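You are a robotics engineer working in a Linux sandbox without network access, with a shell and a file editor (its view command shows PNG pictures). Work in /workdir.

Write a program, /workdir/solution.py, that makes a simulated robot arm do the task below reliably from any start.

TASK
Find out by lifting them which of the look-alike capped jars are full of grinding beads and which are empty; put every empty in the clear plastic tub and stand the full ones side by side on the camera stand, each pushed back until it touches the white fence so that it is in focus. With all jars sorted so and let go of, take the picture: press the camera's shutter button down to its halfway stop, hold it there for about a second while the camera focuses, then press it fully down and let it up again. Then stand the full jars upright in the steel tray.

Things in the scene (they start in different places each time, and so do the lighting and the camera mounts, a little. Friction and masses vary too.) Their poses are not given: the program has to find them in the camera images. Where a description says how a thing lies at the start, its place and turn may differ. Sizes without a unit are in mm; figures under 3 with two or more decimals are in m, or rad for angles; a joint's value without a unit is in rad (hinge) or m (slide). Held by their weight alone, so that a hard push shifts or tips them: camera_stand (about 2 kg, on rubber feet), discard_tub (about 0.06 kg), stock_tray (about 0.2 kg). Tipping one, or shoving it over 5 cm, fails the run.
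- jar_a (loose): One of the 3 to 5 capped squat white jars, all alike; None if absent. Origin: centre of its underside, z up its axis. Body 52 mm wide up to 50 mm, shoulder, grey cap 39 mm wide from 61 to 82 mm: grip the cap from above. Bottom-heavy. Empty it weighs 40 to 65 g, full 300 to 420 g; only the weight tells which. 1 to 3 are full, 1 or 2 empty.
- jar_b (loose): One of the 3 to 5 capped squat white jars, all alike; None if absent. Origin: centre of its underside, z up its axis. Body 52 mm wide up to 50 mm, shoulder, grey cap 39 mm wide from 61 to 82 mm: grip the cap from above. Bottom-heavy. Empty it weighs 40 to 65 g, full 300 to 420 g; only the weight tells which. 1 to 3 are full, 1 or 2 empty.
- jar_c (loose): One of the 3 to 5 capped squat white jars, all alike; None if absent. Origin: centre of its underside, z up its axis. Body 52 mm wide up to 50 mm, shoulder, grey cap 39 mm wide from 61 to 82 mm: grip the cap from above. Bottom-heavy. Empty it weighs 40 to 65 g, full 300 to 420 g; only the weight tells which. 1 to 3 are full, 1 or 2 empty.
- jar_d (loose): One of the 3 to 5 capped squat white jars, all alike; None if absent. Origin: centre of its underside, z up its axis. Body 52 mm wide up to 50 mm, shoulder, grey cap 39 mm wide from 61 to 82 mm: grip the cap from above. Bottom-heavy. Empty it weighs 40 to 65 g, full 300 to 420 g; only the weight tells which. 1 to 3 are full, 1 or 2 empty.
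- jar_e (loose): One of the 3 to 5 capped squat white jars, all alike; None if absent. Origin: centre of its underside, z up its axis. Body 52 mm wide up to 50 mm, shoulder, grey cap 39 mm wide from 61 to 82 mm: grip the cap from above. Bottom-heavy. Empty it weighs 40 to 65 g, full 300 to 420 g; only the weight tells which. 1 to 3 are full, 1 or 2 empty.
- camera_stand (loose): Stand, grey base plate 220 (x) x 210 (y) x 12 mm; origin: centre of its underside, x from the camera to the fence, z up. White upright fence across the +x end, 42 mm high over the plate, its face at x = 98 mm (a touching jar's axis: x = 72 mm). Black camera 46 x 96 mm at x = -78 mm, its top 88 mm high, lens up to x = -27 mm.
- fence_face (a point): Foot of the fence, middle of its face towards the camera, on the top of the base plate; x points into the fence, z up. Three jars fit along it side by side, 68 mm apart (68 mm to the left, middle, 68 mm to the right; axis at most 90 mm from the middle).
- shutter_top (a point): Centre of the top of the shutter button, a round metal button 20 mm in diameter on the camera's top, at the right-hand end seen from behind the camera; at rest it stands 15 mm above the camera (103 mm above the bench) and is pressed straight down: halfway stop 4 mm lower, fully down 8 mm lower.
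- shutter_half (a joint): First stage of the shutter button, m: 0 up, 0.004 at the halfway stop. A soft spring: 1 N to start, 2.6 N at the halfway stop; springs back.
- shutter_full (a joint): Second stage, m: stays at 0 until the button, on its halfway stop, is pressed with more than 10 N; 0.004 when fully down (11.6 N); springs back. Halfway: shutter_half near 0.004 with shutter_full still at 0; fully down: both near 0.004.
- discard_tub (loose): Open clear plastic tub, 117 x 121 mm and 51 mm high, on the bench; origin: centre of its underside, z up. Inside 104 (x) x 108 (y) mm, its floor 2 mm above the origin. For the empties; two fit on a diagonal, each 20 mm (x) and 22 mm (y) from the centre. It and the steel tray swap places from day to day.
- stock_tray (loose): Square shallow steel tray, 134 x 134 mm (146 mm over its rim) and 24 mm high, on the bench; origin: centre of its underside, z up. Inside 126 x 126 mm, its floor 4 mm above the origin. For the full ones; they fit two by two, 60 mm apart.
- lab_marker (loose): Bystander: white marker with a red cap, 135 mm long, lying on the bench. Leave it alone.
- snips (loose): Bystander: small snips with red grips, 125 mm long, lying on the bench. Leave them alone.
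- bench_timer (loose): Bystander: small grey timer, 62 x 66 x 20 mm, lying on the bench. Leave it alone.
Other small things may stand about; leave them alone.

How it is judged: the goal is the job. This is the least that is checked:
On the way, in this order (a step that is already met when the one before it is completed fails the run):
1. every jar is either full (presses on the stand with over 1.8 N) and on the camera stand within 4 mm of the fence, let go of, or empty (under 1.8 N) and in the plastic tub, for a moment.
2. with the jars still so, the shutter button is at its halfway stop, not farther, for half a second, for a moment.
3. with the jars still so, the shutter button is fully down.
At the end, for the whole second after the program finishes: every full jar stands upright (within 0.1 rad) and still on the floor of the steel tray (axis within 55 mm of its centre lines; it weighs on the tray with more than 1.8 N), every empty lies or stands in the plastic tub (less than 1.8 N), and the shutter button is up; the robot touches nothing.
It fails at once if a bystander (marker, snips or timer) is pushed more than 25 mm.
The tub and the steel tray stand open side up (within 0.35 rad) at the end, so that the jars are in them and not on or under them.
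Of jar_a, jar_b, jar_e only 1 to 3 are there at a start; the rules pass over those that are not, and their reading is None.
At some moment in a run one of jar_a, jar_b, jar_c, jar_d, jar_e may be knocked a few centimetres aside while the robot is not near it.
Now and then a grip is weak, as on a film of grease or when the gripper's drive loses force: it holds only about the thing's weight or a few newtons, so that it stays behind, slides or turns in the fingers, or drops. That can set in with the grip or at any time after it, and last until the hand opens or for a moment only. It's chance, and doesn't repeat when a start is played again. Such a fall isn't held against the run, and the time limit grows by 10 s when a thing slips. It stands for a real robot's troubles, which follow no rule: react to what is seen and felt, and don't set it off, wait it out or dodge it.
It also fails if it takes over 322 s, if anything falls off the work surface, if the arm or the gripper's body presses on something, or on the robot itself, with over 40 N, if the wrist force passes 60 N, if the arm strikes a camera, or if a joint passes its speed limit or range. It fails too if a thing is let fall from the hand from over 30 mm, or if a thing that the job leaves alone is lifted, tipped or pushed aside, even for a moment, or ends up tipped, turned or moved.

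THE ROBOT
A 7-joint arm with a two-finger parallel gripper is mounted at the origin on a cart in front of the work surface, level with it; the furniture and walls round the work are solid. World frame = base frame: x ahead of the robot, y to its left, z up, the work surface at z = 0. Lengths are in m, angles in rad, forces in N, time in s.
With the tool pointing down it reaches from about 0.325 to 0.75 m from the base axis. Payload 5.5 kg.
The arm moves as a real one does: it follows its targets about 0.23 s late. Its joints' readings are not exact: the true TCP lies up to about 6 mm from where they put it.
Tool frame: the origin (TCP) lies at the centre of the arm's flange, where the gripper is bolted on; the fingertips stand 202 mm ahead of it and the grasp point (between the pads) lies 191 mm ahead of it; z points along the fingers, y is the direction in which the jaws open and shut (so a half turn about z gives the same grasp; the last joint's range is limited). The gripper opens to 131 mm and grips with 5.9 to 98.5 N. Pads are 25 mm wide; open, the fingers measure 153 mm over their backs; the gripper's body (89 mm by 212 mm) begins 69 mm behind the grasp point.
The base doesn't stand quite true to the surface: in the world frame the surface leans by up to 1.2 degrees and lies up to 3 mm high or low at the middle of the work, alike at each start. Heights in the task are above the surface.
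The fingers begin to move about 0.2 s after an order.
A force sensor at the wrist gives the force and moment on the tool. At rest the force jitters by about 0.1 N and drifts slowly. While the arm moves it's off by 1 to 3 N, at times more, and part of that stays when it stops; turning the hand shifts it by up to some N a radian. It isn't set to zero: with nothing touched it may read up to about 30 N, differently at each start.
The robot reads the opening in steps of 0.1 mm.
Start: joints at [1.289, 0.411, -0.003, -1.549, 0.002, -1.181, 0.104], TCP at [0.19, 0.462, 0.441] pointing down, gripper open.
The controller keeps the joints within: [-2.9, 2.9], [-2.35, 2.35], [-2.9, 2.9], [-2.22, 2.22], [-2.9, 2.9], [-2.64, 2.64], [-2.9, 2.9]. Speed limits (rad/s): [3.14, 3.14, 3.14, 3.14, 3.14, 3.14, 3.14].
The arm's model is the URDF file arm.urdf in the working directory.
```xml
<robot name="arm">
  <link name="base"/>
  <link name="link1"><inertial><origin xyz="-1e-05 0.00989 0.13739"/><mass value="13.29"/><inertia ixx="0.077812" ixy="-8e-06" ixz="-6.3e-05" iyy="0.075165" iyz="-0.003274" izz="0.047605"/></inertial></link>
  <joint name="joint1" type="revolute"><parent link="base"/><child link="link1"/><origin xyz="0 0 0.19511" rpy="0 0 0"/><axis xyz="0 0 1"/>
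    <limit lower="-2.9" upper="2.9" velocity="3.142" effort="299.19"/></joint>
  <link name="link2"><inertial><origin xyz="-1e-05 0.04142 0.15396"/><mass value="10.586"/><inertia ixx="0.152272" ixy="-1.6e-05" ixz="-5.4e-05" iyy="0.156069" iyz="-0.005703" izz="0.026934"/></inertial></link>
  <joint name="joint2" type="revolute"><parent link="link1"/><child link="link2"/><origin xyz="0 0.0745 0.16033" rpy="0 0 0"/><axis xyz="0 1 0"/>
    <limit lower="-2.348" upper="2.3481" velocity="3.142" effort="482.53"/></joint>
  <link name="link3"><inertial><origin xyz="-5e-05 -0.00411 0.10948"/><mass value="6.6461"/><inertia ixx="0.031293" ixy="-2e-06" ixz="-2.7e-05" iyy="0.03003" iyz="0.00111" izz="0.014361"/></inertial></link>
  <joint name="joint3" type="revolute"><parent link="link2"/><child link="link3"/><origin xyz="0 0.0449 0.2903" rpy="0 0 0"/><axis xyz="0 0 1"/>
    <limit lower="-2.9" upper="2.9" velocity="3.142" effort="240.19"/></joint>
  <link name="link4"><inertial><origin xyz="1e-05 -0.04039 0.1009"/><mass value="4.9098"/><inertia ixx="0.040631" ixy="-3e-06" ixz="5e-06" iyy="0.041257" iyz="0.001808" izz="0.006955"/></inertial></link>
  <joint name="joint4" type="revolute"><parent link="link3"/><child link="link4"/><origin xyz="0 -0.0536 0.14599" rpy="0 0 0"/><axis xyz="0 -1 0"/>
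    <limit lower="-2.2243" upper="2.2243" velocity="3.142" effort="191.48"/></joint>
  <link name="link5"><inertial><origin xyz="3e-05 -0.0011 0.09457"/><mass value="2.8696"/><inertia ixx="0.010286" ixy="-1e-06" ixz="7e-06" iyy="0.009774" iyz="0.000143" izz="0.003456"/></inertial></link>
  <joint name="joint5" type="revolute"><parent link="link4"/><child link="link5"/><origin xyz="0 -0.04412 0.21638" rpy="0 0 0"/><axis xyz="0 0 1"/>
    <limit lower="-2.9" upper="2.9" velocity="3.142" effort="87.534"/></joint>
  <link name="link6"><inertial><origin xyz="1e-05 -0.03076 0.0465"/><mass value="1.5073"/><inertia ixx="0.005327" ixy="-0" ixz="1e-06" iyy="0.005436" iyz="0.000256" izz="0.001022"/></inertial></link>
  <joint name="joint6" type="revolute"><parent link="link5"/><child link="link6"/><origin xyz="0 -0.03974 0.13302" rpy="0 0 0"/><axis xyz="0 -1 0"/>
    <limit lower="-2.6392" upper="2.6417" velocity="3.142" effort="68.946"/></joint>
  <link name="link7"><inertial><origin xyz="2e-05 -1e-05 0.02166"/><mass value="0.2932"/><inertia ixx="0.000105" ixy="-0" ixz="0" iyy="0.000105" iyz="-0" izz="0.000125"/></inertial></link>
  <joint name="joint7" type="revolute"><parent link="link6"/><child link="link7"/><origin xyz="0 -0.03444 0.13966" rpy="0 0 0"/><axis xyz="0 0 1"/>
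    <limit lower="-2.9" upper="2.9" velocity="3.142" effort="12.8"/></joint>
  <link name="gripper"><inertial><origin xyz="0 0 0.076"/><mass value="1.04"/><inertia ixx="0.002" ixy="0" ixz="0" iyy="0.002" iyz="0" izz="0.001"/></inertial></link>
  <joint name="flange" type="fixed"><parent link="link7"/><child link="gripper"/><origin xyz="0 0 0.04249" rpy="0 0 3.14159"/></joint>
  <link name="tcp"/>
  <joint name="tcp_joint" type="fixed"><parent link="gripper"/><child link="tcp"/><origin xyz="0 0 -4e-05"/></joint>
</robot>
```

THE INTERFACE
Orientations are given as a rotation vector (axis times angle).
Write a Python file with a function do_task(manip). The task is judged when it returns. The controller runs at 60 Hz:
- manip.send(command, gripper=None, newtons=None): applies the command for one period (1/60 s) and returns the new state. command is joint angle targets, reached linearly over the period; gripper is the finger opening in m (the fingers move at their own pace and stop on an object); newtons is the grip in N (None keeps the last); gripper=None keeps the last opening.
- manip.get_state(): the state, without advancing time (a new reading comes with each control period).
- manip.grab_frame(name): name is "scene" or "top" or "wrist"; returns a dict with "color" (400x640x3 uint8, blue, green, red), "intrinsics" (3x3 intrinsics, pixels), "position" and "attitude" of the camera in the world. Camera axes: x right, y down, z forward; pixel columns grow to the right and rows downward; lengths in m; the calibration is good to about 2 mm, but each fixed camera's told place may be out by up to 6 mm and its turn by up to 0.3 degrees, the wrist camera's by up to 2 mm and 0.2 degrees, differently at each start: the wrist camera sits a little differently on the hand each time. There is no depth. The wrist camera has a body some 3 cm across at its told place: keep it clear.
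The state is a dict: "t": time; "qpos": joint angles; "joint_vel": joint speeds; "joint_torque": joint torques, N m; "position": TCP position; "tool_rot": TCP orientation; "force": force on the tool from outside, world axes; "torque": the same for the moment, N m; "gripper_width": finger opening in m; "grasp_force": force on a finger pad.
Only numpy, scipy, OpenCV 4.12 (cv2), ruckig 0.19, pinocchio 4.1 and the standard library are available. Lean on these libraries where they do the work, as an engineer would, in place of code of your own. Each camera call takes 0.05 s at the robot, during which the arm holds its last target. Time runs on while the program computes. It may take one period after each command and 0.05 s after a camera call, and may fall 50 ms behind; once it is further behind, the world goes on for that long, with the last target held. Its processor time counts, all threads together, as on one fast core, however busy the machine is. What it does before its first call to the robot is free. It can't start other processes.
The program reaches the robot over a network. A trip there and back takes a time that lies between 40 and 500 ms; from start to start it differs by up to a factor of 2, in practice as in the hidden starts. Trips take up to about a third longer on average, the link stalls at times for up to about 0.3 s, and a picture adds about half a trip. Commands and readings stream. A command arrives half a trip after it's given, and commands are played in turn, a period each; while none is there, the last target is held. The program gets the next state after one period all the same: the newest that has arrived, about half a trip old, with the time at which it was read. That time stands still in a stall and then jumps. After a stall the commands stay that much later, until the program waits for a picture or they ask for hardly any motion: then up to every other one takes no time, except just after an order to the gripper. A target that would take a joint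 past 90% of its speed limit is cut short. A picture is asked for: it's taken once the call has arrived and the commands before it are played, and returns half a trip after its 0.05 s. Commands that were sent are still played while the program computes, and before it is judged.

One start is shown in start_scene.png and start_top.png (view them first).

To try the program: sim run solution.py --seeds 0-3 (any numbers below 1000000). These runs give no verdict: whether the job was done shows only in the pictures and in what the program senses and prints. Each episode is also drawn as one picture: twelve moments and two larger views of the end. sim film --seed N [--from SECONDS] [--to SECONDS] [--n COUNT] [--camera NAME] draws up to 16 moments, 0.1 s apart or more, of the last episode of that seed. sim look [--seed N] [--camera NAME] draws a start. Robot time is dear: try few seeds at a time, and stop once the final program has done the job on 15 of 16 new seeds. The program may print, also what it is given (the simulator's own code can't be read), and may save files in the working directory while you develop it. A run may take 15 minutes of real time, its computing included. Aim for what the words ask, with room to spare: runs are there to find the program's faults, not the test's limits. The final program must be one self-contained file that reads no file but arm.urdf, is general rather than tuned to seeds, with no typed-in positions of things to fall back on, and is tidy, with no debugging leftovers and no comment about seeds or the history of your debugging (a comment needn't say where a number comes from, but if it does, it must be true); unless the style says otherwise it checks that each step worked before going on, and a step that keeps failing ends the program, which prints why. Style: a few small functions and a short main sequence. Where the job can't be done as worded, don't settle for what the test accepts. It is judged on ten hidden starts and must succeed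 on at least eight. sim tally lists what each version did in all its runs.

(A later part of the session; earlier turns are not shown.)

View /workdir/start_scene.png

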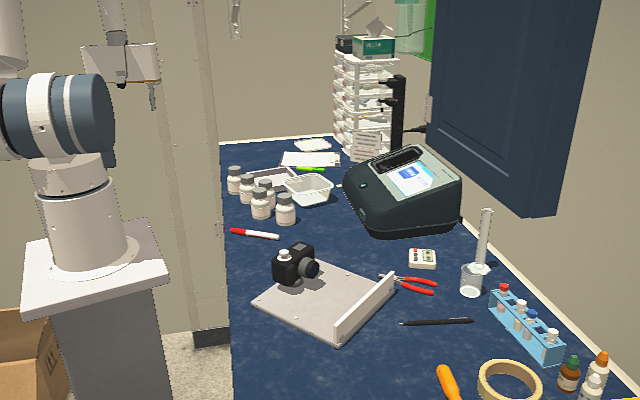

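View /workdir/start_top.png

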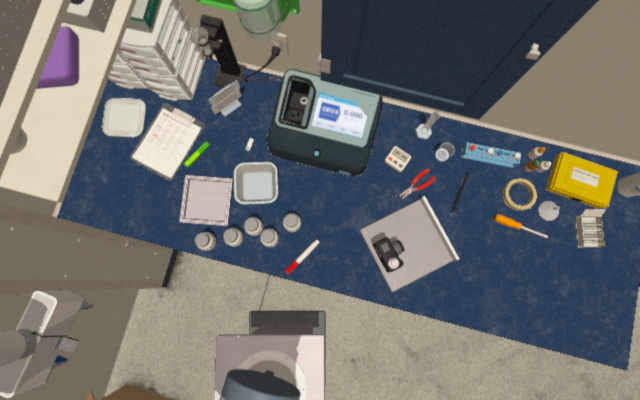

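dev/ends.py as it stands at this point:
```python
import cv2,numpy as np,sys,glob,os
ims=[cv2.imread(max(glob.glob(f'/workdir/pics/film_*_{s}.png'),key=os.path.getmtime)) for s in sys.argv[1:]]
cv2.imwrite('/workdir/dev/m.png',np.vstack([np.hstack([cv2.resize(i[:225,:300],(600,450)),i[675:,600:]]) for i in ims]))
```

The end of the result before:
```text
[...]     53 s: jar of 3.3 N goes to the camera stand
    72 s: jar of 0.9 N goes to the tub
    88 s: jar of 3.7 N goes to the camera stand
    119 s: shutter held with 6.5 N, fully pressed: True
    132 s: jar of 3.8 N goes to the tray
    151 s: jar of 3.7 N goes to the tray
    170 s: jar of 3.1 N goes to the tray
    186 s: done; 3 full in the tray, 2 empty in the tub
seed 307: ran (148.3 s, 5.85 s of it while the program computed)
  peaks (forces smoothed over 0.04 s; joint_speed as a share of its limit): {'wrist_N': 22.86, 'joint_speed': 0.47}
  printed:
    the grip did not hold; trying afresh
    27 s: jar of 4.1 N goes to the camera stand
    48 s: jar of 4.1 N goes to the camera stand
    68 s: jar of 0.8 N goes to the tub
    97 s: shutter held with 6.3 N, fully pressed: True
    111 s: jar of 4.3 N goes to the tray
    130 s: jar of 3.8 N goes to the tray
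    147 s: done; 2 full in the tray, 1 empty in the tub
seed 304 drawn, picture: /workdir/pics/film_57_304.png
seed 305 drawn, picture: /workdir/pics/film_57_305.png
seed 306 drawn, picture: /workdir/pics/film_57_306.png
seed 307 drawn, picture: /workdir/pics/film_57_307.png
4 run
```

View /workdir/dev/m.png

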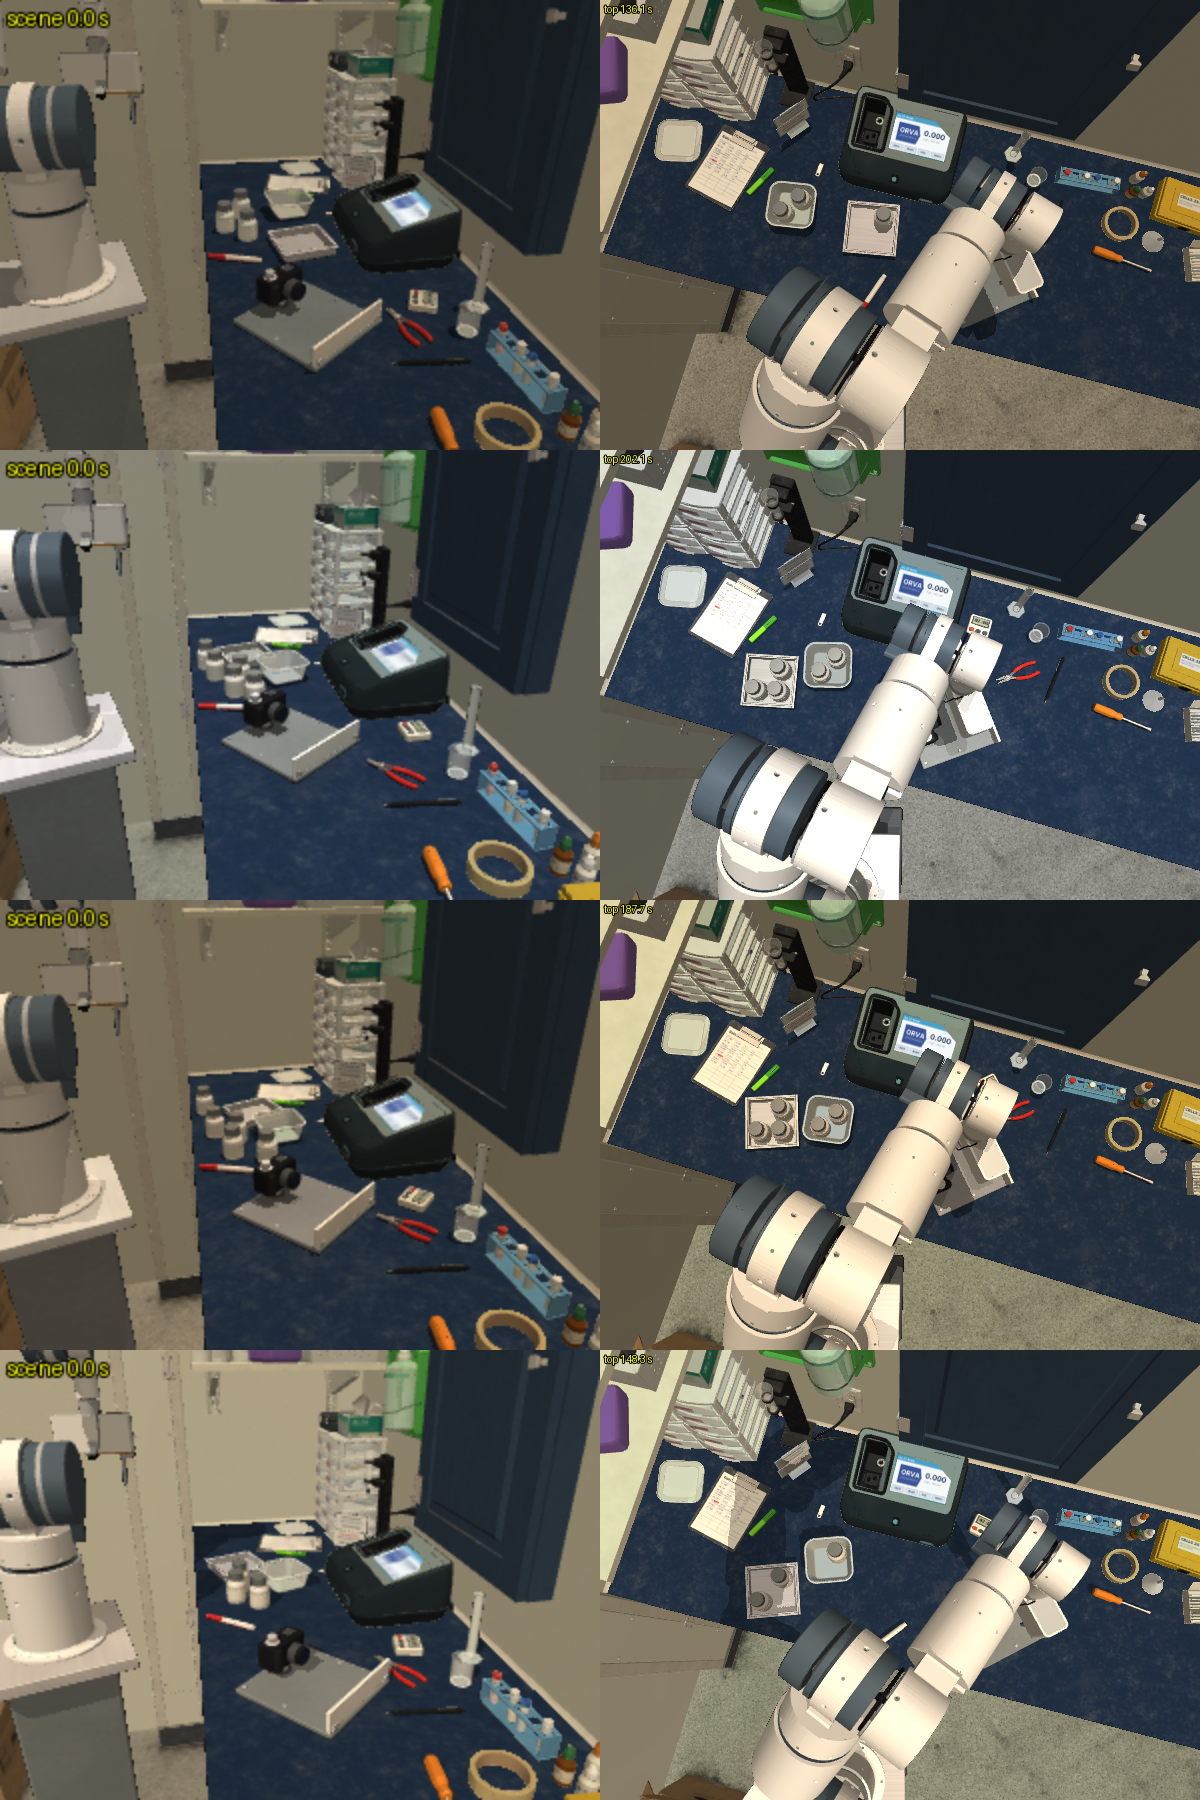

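```bash
cd /workdir && sim run solution.py --seeds 308-311 2>&1; python3 dev/ends.py 308 309 310 311
```

View /workdir/dev/m.png

```text
seed 308: ran (197.12 s, 7.47 s of it while the program computed)
  peaks (forces smoothed over 0.04 s; joint_speed as a share of its limit): {'wrist_N': 20.62, 'joint_speed': 0.58}
  printed:
    17 s: jar of 0.6 N goes to the tub
    33 s: jar of 3.5 N goes to the camera stand
    54 s: jar of 3.0 N goes to the camera stand
    74 s: jar of 0.8 N goes to the tub
    the jars are not as last seen; looking again
    96 s: jar of 3.4 N goes to the camera stand
    129 s: shutter held with 6.7 N, fully pressed: True
    143 s: jar of 3.2 N goes to the tray
    161 s: jar of 3.2 N goes to the tray
    179 s: jar of 3.7 N goes to the tray
    196 s: done; 3 full in the tray, 2 empty in the tub
seed 309: ran (153.68 s, 7.26 s of it while the program computed)
  peaks (forces smoothed over 0.04 s; joint_speed as a share of its limit): {'wrist_N': 20.17, 'joint_speed': 0.61}
  printed:
    16 s: jar of 3.0 N goes to the camera stand
    36 s: jar of 3.8 N goes to the camera stand
    the jars are not as last seen; looking again
    62 s: jar of 0.5 N goes to the tub
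    77 s: jar of 0.6 N goes to the tub
    105 s: shutter held with 6.7 N, fully pressed: True
    118 s: jar of 4.0 N goes to the tray
    136 s: jar of 3.3 N goes to the tray
    152 s: done; 2 full in the tray, 2 empty in the tub
seed 310: ran (191.08 s, 6.48 s of it while the program computed)
  peaks (forces smoothed over 0.04 s; joint_speed as a share of its limit): {'wrist_N': 20.57, 'joint_speed': 0.62}
  printed:
    16 s: jar of 2.9 N goes to the camera stand
    37 s: jar of 1.0 N goes to the tub
    54 s: jar of 3.8 N goes to the camera stand
    74 s: jar of 0.8 N goes to the tub
    92 s: jar of 4.0 N goes to the camera stand
    124 s: shutter held with 6.8 N, fully pressed: True
    137 s: jar of 3.8 N goes to the tray
    156 s: jar of 3.4 N goes to the tray
    174 s: jar of 3.6 N goes to the tray
    189 s: done; 3 full in the tray, 2 empty in the tub
seed 311: ran (167.87 s, 7.27 s of it while the program computed)
  peaks (forces smoothed over 0.04 s; joint_speed as a share of its limit): {'wrist_N': 20.48, 'joint_speed': 0.61}
  printed:
    16 s: jar of 3.8 N goes to the camera stand
    37 s: jar of 3.6 N goes to the camera stand
    58 s: jar of 0.8 N goes to the tub
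    80 s: jar of 3.1 N goes to the camera stand
    111 s: shutter held with 6.4 N, fully pressed: True
    the grip did not hold; trying afresh
    133 s: jar of 4.0 N goes to the tray
    151 s: jar of 3.6 N goes to the tray
    166 s: done; 2 full in the tray, 1 empty in the tub
seed 308 drawn, picture: /workdir/pics/film_61_308.png
seed 309 drawn, picture: /workdir/pics/film_61_309.png
seed 310 drawn, picture: /workdir/pics/film_61_310.png
seed 311 drawn, picture: /workdir/pics/film_61_311.png
4 run
```

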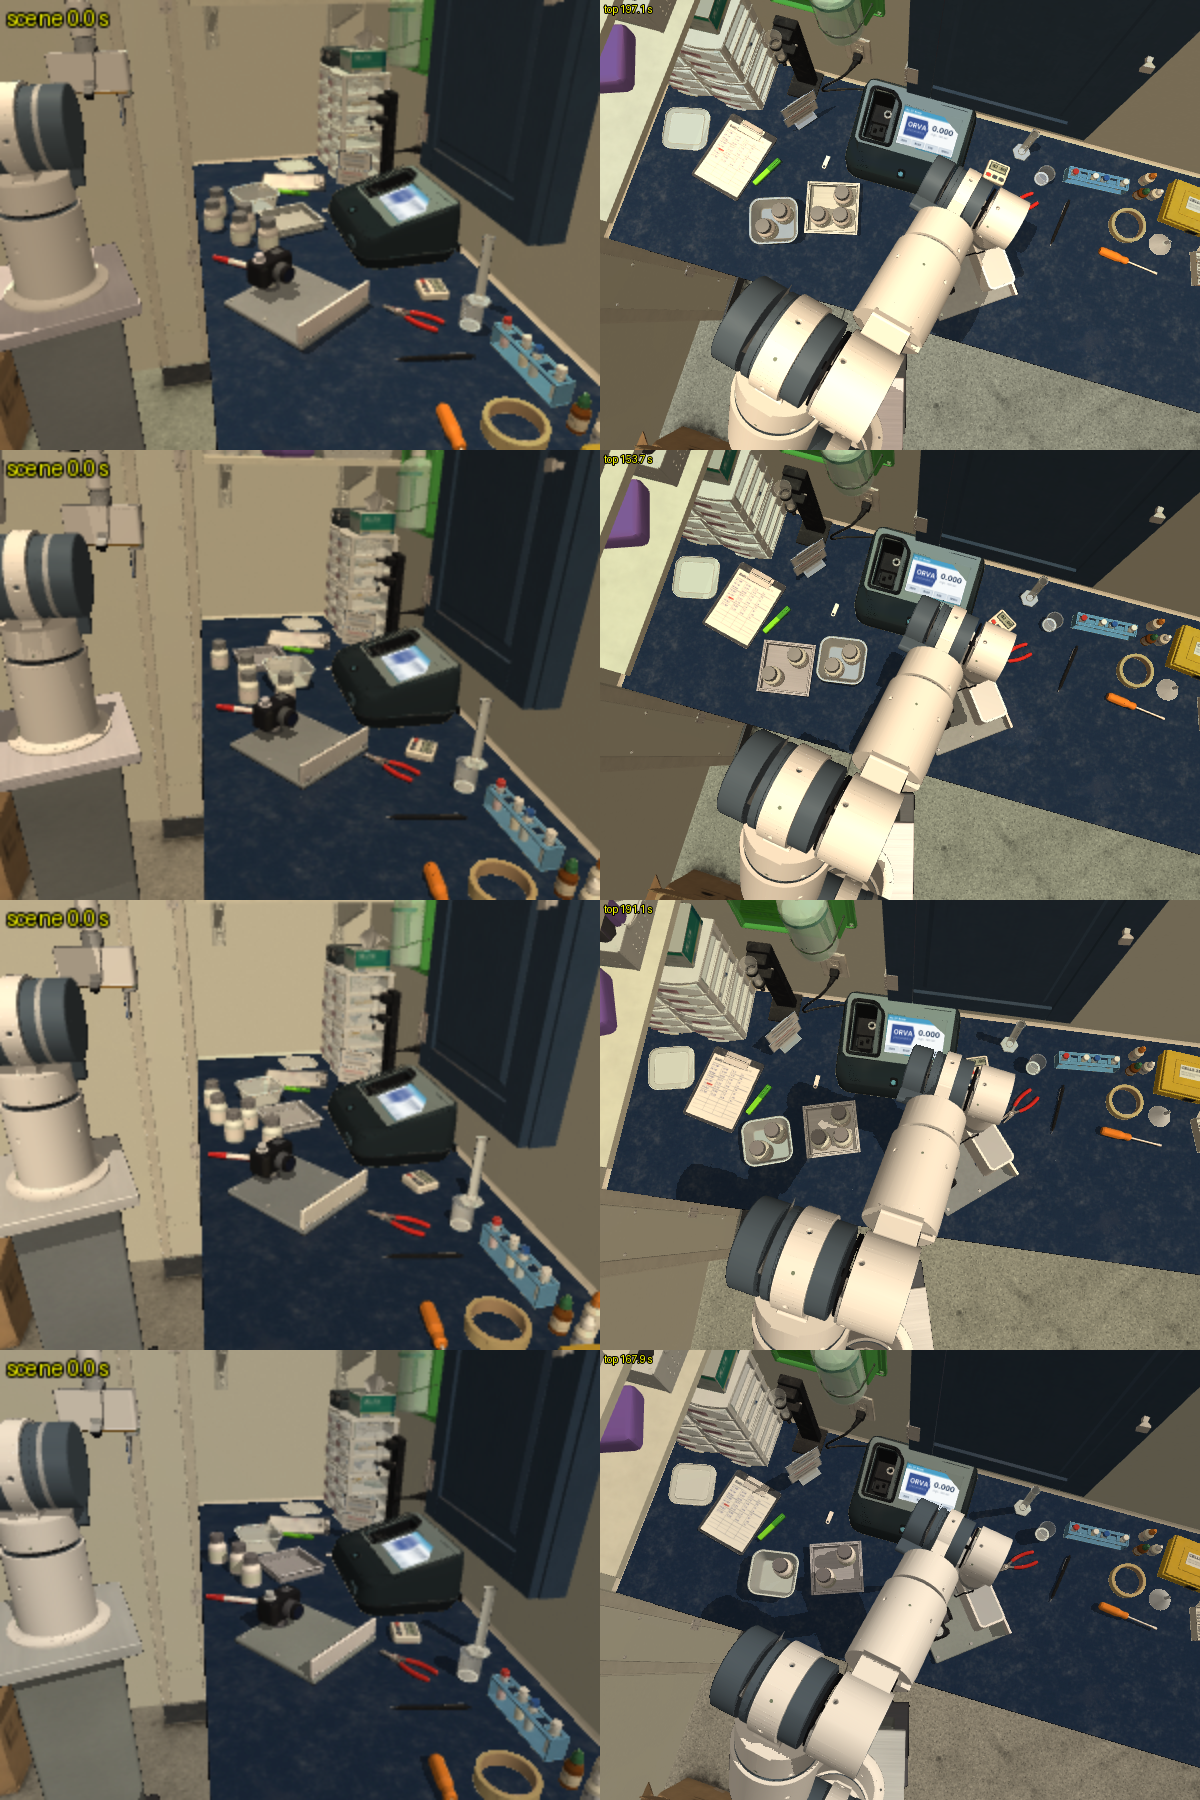

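```bash
cd /workdir && sim run solution.py --seeds 312-315 2>&1; python3 dev/ends.py 312 313 314 315; python3 -c "
import cv2,numpy as np
i=cv2.imread('pics/film_61_311.png'); a=cv2.resize(i[840:950,730:890],None,fx=5,fy=5,interpolation=cv2.INTER_CUBIC)
cv2.imwrite('dev/z.png',np.vstack([i[:675],np.hstack([a,np.zeros((550,400,3),np.uint8)])]))"
```

View /workdir/dev/m.png

View /workdir/dev/z.png

```text
seed 312: ran (209.0 s, 7.93 s of it while the program computed)
  peaks (forces smoothed over 0.04 s; joint_speed as a share of its limit): {'wrist_N': 19.97, 'joint_speed': 0.59}
  printed:
    17 s: jar of 3.4 N goes to the camera stand
    the jars are not as last seen; looking again
    43 s: jar of 3.9 N goes to the camera stand
    64 s: jar of 0.6 N goes to the tub
    the grip did not hold; trying afresh
    92 s: jar of 3.4 N goes to the camera stand
    112 s: jar of 0.6 N goes to the tub
    140 s: shutter held with 6.3 N, fully pressed: True
    154 s: jar of 3.7 N goes to the tray
    172 s: jar of 3.8 N goes to the tray
    191 s: jar of 4.0 N goes to the tray
    207 s: done; 3 full in the tray, 2 empty in the tub
seed 313: ran (171.94 s, 7.25 s of it while the program computed)
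  peaks (forces smoothed over 0.04 s; joint_speed as a share of its limit): {'wrist_N': 19.92, 'joint_speed': 0.61}
  printed:
    16 s: jar of 0.8 N goes to the tub
    33 s: jar of 3.4 N goes to the camera stand
    54 s: jar of 1.0 N goes to the tub
    70 s: jar of 3.6 N goes to the camera stand
    94 s: jar of 0.6 N goes to the tub
    123 s: shutter held with 6.5 N, fully pressed: True
    137 s: jar of 3.6 N goes to the tray
    155 s: jar of 3.7 N goes to the tray
    170 s: done; 2 full in the tray, 2 empty in the tub
seed 314: ran (190.43 s, 6.97 s of it while the program computed)
  peaks (forces smoothed over 0.04 s; joint_speed as a share of its limit): {'wrist_N': 42.1, 'joint_speed': 0.59}
  printed:
    17 s: jar of 0.7 N goes to the tub
    33 s: jar of 4.0 N goes to the camera stand
    54 s: jar of 3.5 N goes to the camera stand
    73 s: jar of 4.2 N goes to the camera stand
    the jar was not put down as planned
    92 s: jar of 4.3 N goes to the camera stand
    125 s: shutter held with 6.4 N, fully pressed: True
    138 s: jar of 4.3 N goes to the tray
    156 s: jar of 3.2 N goes to the tray
    173 s: jar of 4.2 N goes to the tray
    189 s: done; 3 full in the tray, 1 empty in the tub
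seed 315: ran (114.91 s, 5.59 s of it while the program computed)
  peaks (forces smoothed over 0.04 s; joint_speed as a share of its limit): {'wrist_N': 20.82, 'joint_speed': 0.61}
  printed:
    17 s: jar of 0.8 N goes to the tub
    34 s: jar of 0.9 N goes to the tub
    50 s: jar of 3.9 N goes to the camera stand
    83 s: shutter held with 6.5 N, fully pressed: True
    97 s: jar of 4.1 N goes to the tray
    113 s: done; 1 full in the tray, 2 empty in the tub
seed 312 drawn, picture: /workdir/pics/film_65_312.png
seed 313 drawn, picture: /workdir/pics/film_65_313.png
seed 314 drawn, picture: /workdir/pics/film_65_314.png
seed 315 drawn, picture: /workdir/pics/film_65_315.png
4 run
```

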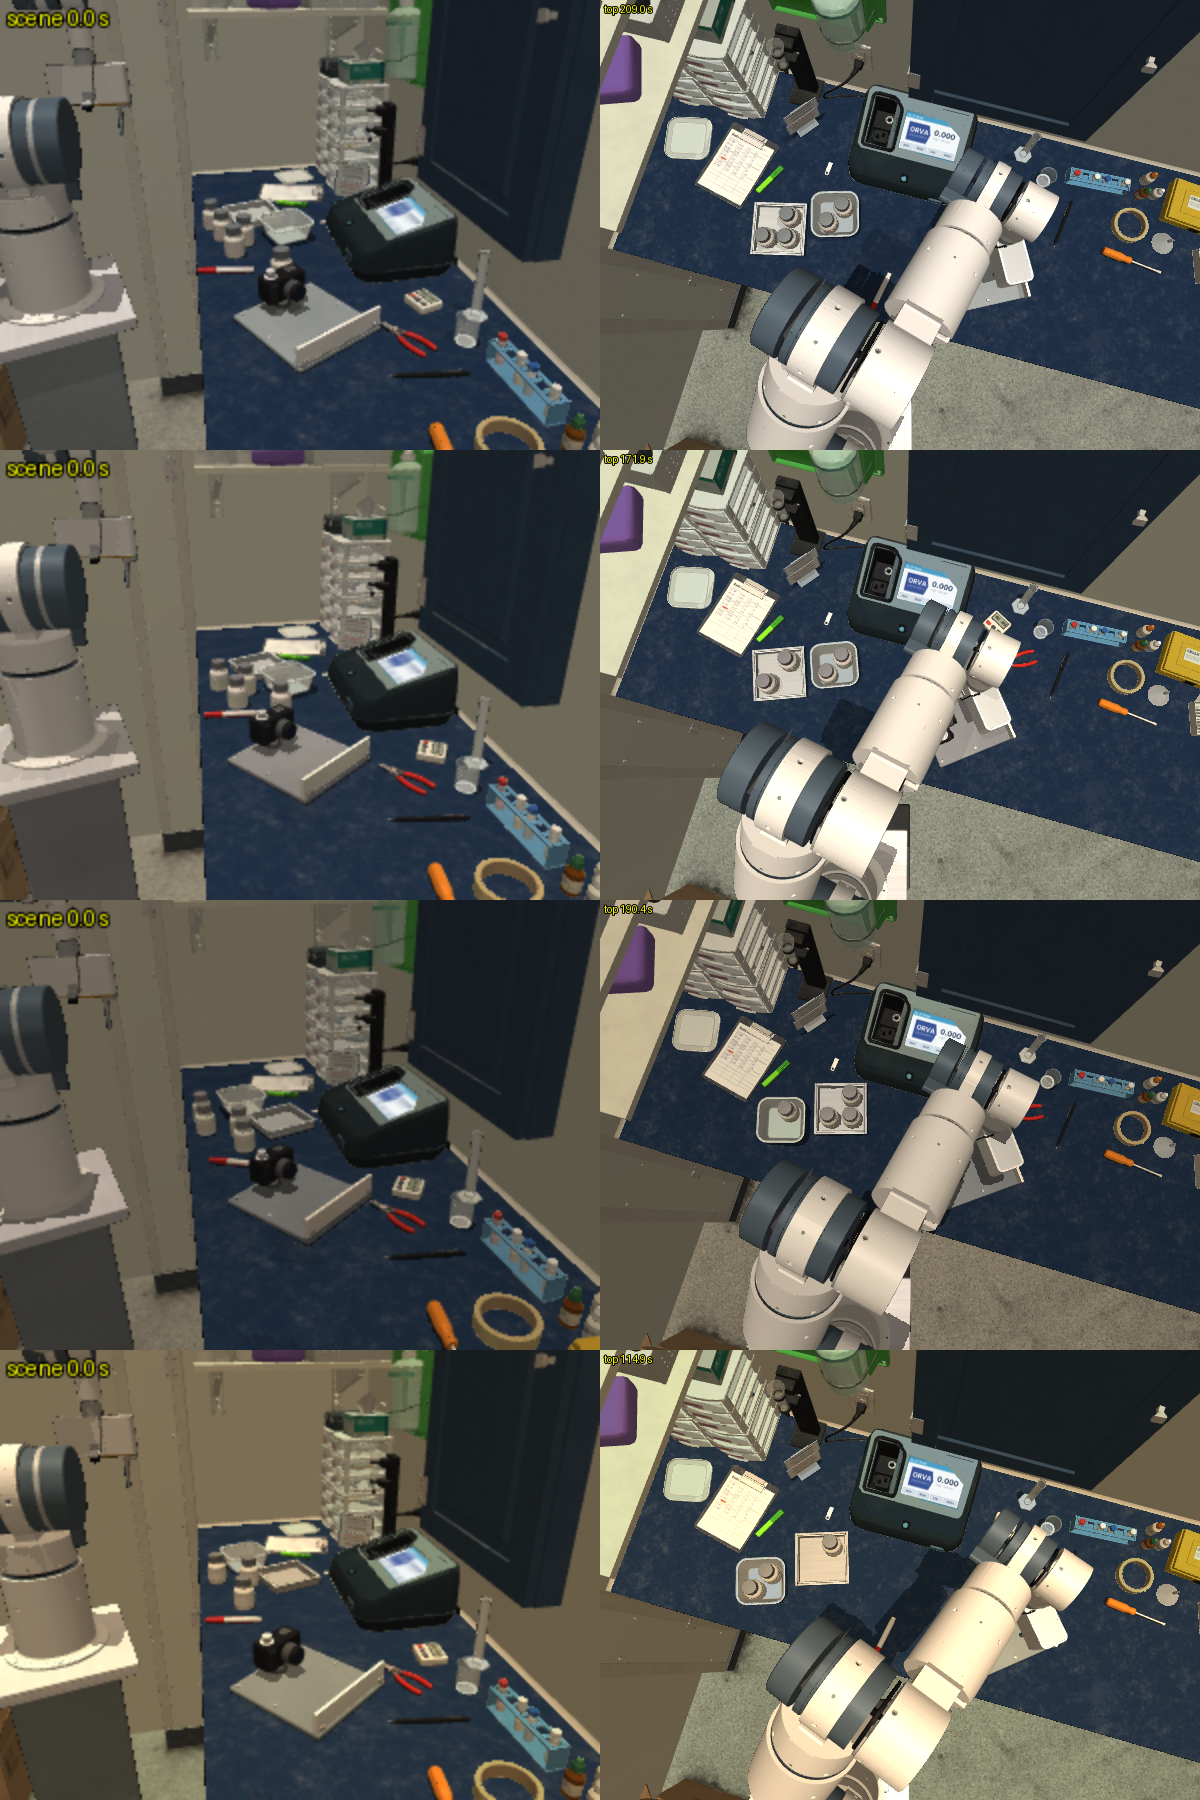

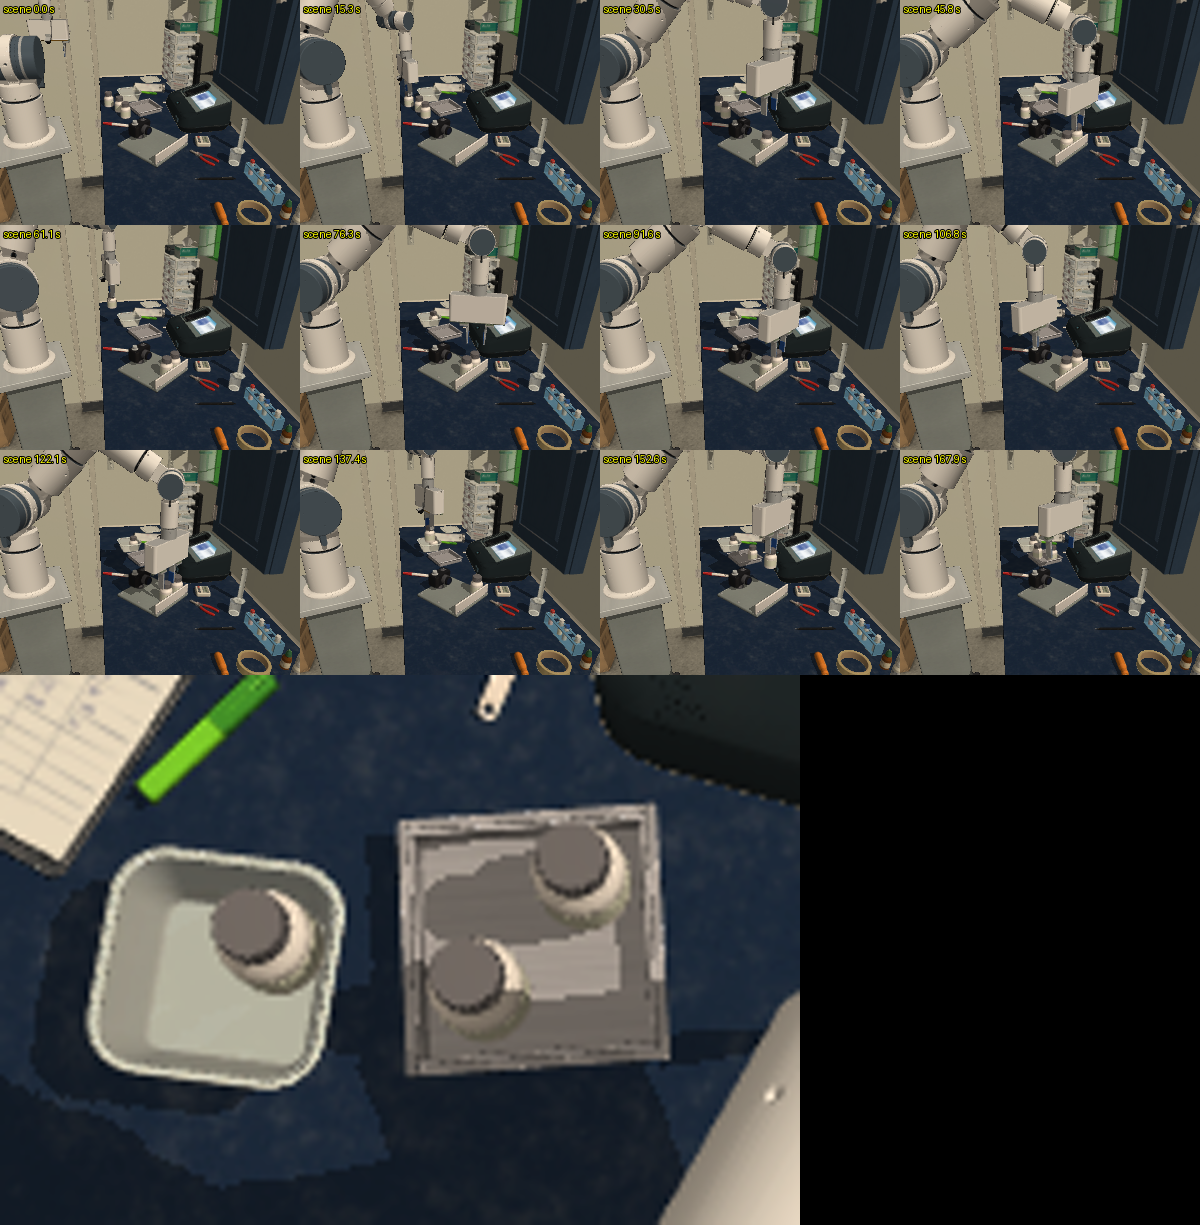

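```bash
cd /workdir && sim film --seed 314 --from 76 --to 85 --n 16 --camera wrist; sim film --seed 314 --from 76 --to 85 --n 16 --camera scene; md5sum solution.py; sim tally solution.py 2>&1 | tail -40
```

```text
picture: /workdir/pics/part_6_314.png
picture: /workdir/pics/part_7_314.png
787aee7e9e7b8c24c92f368c1c2a092a  solution.py
versions 1-5: 14 runs
version 6, dev/p4.py: 1 runs, on seeds 2; peak wrist force 2 N, highest fall 0 mm, largest shift of a thing to be left alone 0 mm
version 7, dev/w.py: 1 runs, on seeds 2; peak wrist force 32 N, highest fall 0 mm, largest shift of a thing to be left alone 0 mm
version 8, dev/w.py: 4 runs, on seeds 3-6; peak wrist force 25 N, highest fall 5 mm, largest shift of a thing to be left alone 0 mm
version 9, dev/w.py: 1 runs, on seeds 6; peak wrist force 29 N, highest fall 0 mm, largest shift of a thing to be left alone 0 mm
version 10, dev/w.py: 1 runs, on seeds 6; peak wrist force 9 N, highest fall 0 mm, largest shift of a thing to be left alone 0 mm
version 11, dev/w.py: 1 runs, on seeds 6; peak wrist force 20 N, highest fall 0 mm, largest shift of a thing to be left alone 0 mm
version 12, dev/w.py: 4 runs, on seeds 12-15; peak wrist force 21 N, highest fall 0 mm, largest shift of a thing to be left alone 0 mm
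version 13, dev/w.py: 4 runs, on seeds 12,15-17; peak wrist force 21 N, highest fall 804 mm, largest shift of a thing to be left alone 0 mm
version 14, solution.py: 8 runs, on seeds 100-107; peak wrist force 21 N, highest fall 0 mm, largest shift of a thing to be left alone 0 mm
version 15, dev/w.py: 2 runs, on seeds 107,207; peak wrist force 25 N, highest fall 4 mm, largest shift of a thing to be left alone 0 mm
version 16, solution.py: 8 runs, on seeds 200-207; peak wrist force 23 N, highest fall 0 mm, largest shift of a thing to be left alone 8 mm
version 17, solution.py as it stands: 16 runs, on seeds 300-315; peak wrist force 42 N, highest fall 1 mm, largest shift of a thing to be left alone 0 mm
```

View /workdir/pics/part_6_314.png

View /workdir/pics/part_7_314.png

```bash
cd /workdir && python3 - <<'E'
import cv2,numpy as np,glob,os
out=[]
for s in range(200,208):
    i=cv2.imread(min(glob.glob(f'pics/film_*_{s}.png'),key=os.path.getmtime))
    a,b=i[:225,:300],i[450:675,900:1200]
    d=np.clip(3*cv2.absdiff(a,b).astype(int),0,255).astype(np.uint8)
    r=np.hstack([cv2.resize(x[85:205,90:270],None,fx=1.8,fy=1.8,interpolation=cv2.INTER_CUBIC) for x in (a,b,d)]); cv2.putText(r,str(s),(5,20),0,.7,(0,255,255),2); out.append(r)
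cv2.imwrite('dev/m.png',np.hstack([np.vstack(out[:4]),np.vstack(out[4:])]))
E
```

View /workdir/dev/m.png

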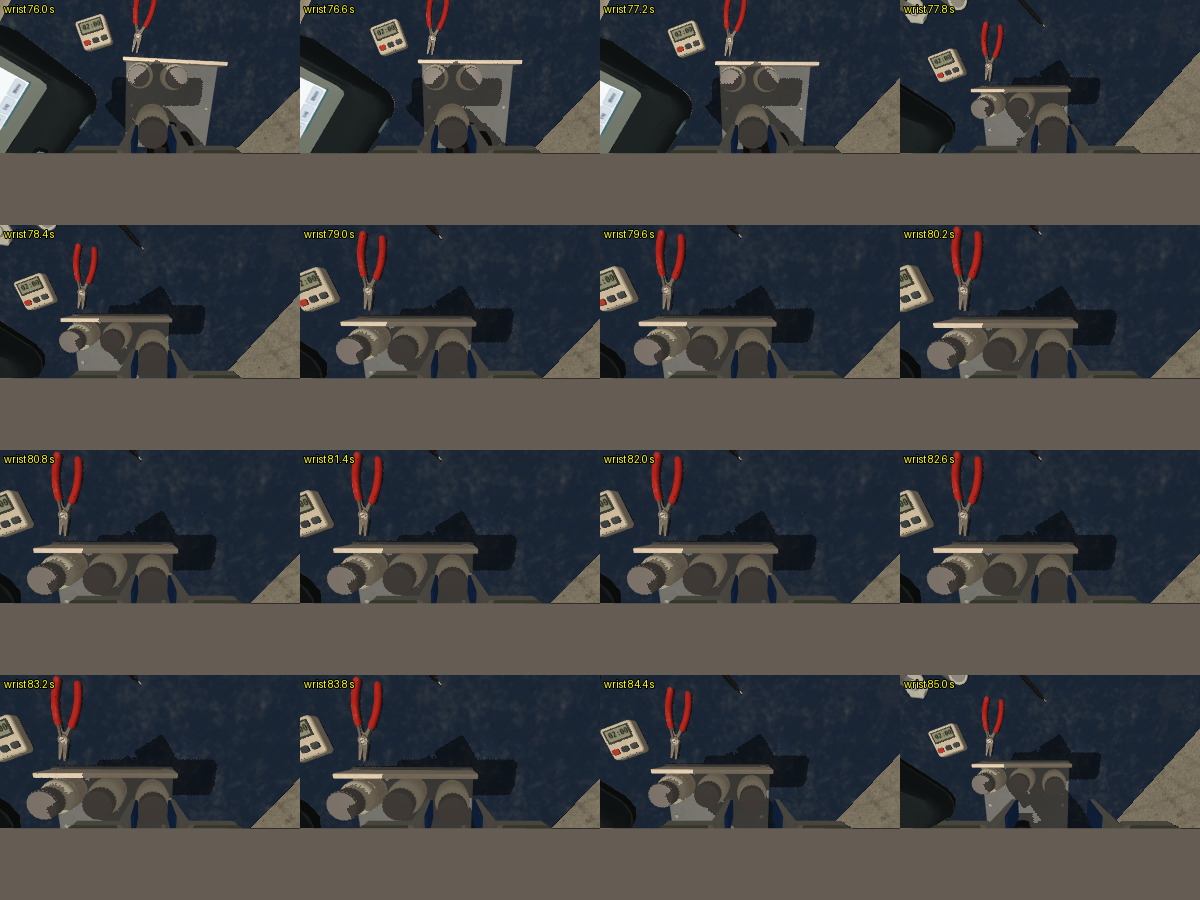

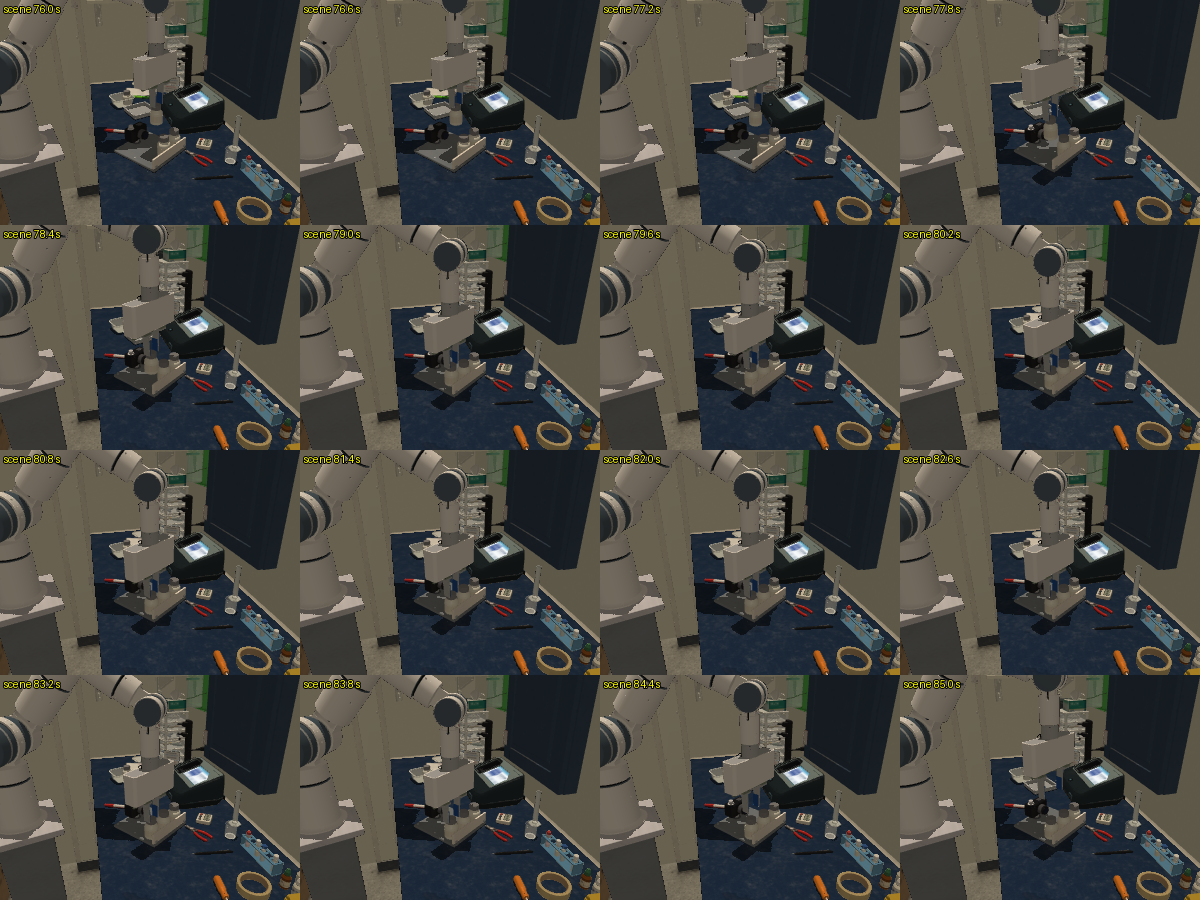

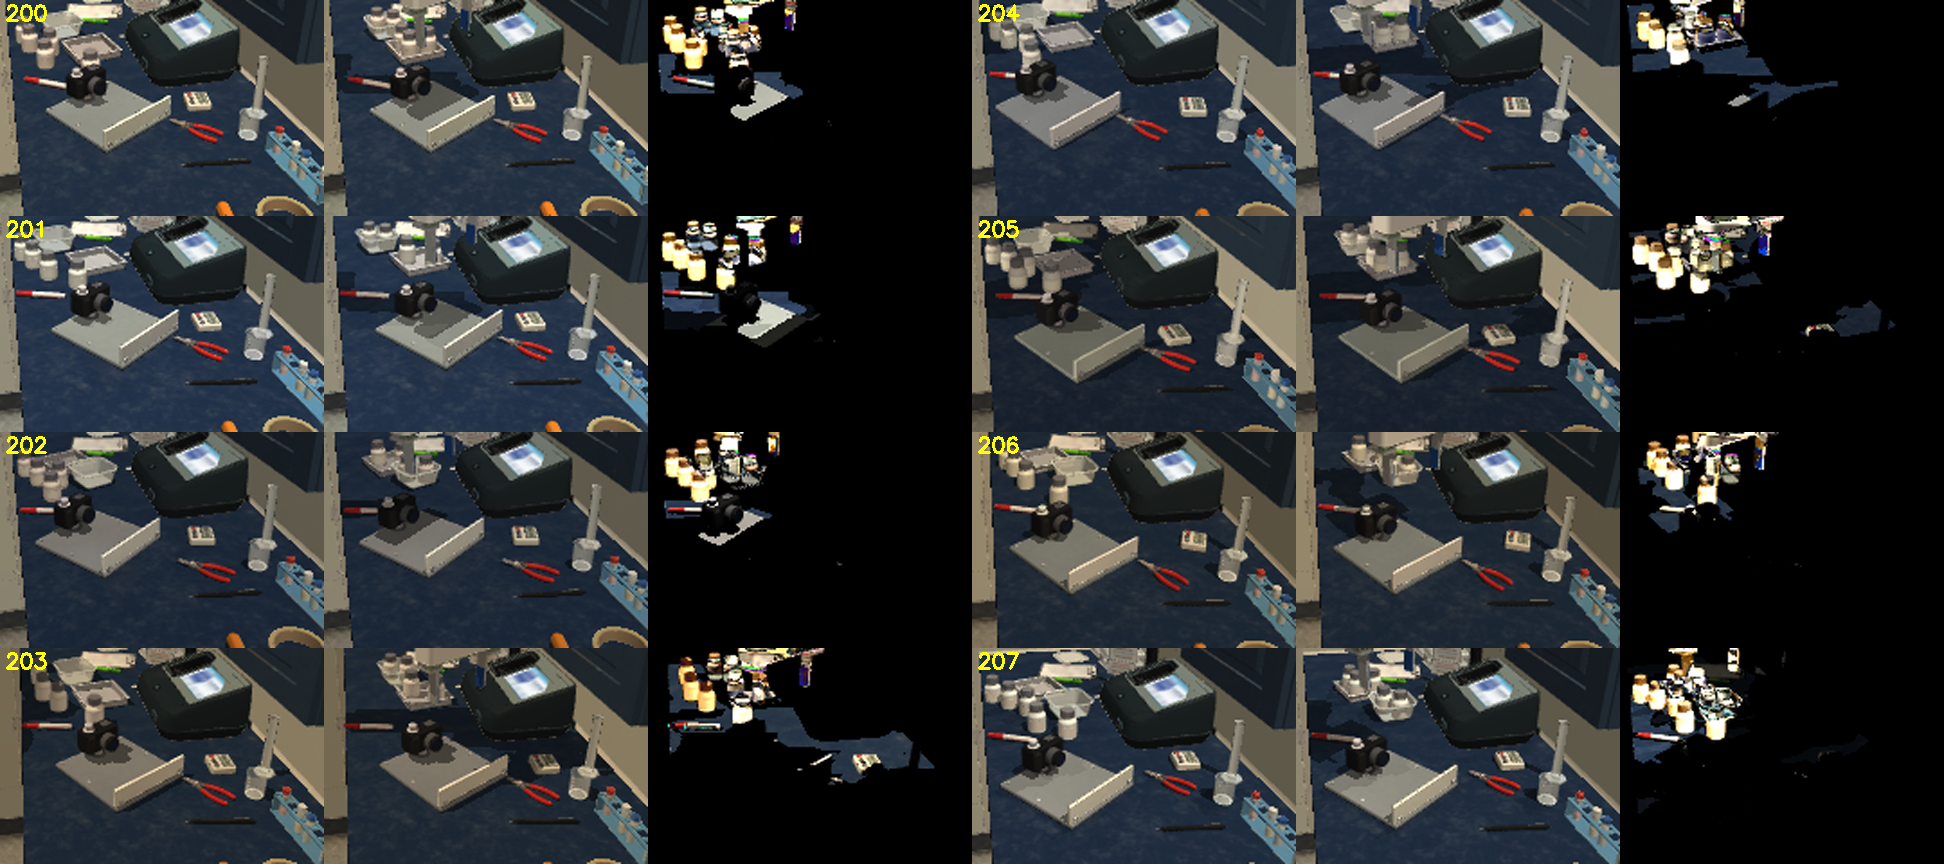

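```bash
cd /workdir && sim film --seed 203 --from 10 --to 85 --n 16 --camera top
```

```bash
cd /workdir && python3 - <<'E'
import cv2,numpy as np,glob,os
i=cv2.imread(max(glob.glob('pics/part_*_203.png'),key=os.path.getmtime))
t=[i[r*225:(r+1)*225,c*300:(c+1)*300] for r in range(4) for c in range(4)]
z=[cv2.resize(x[90:175,95:195],None,fx=4,fy=4,interpolation=cv2.INTER_CUBIC) for x in t]
for k,x in enumerate(z): cv2.putText(x,str(10+5*k),(5,20),0,.7,(0,255,255),2)
cv2.imwrite('dev/m.png',np.vstack([np.hstack(z[k:k+4]) for k in range(0,16,4)]))
E
```

View /workdir/dev/m.png

```text
picture: /workdir/pics/part_8_203.png
```

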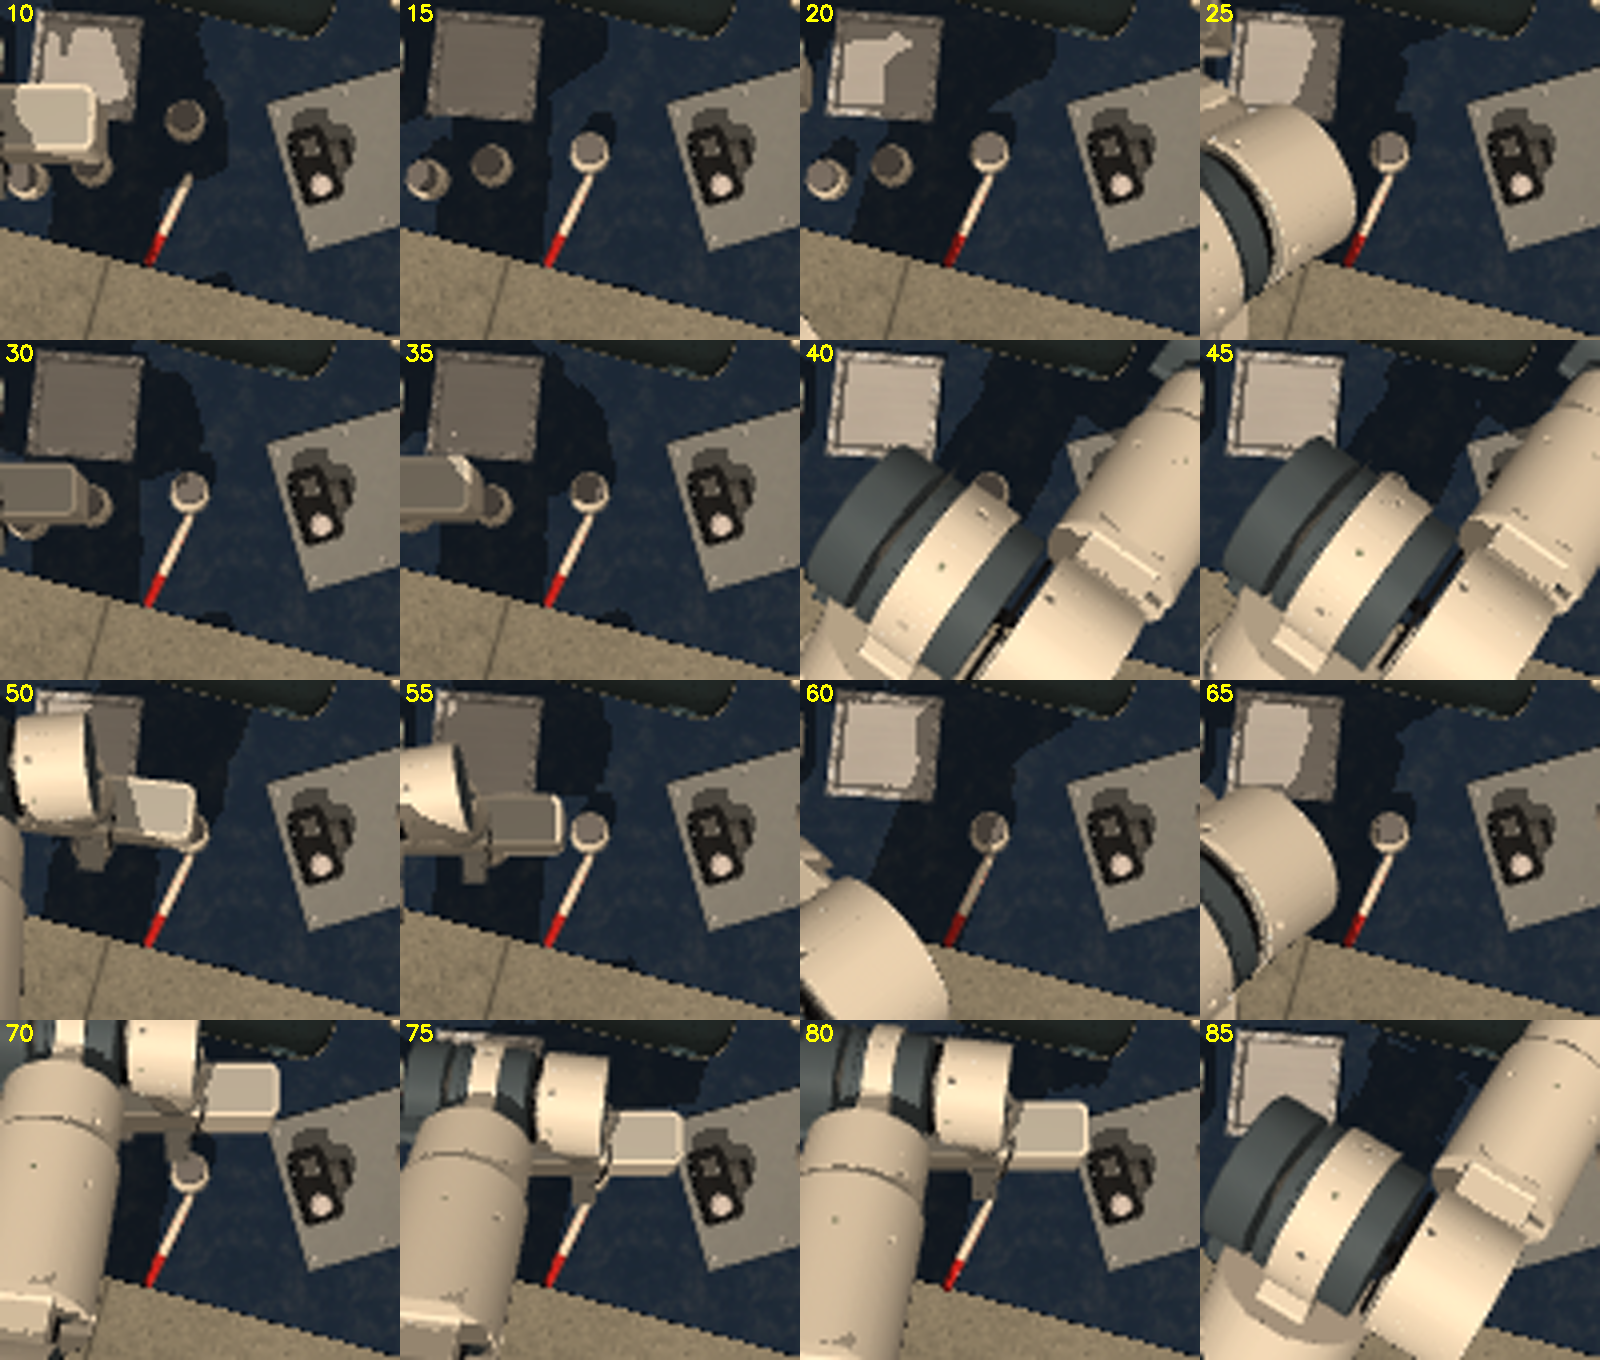

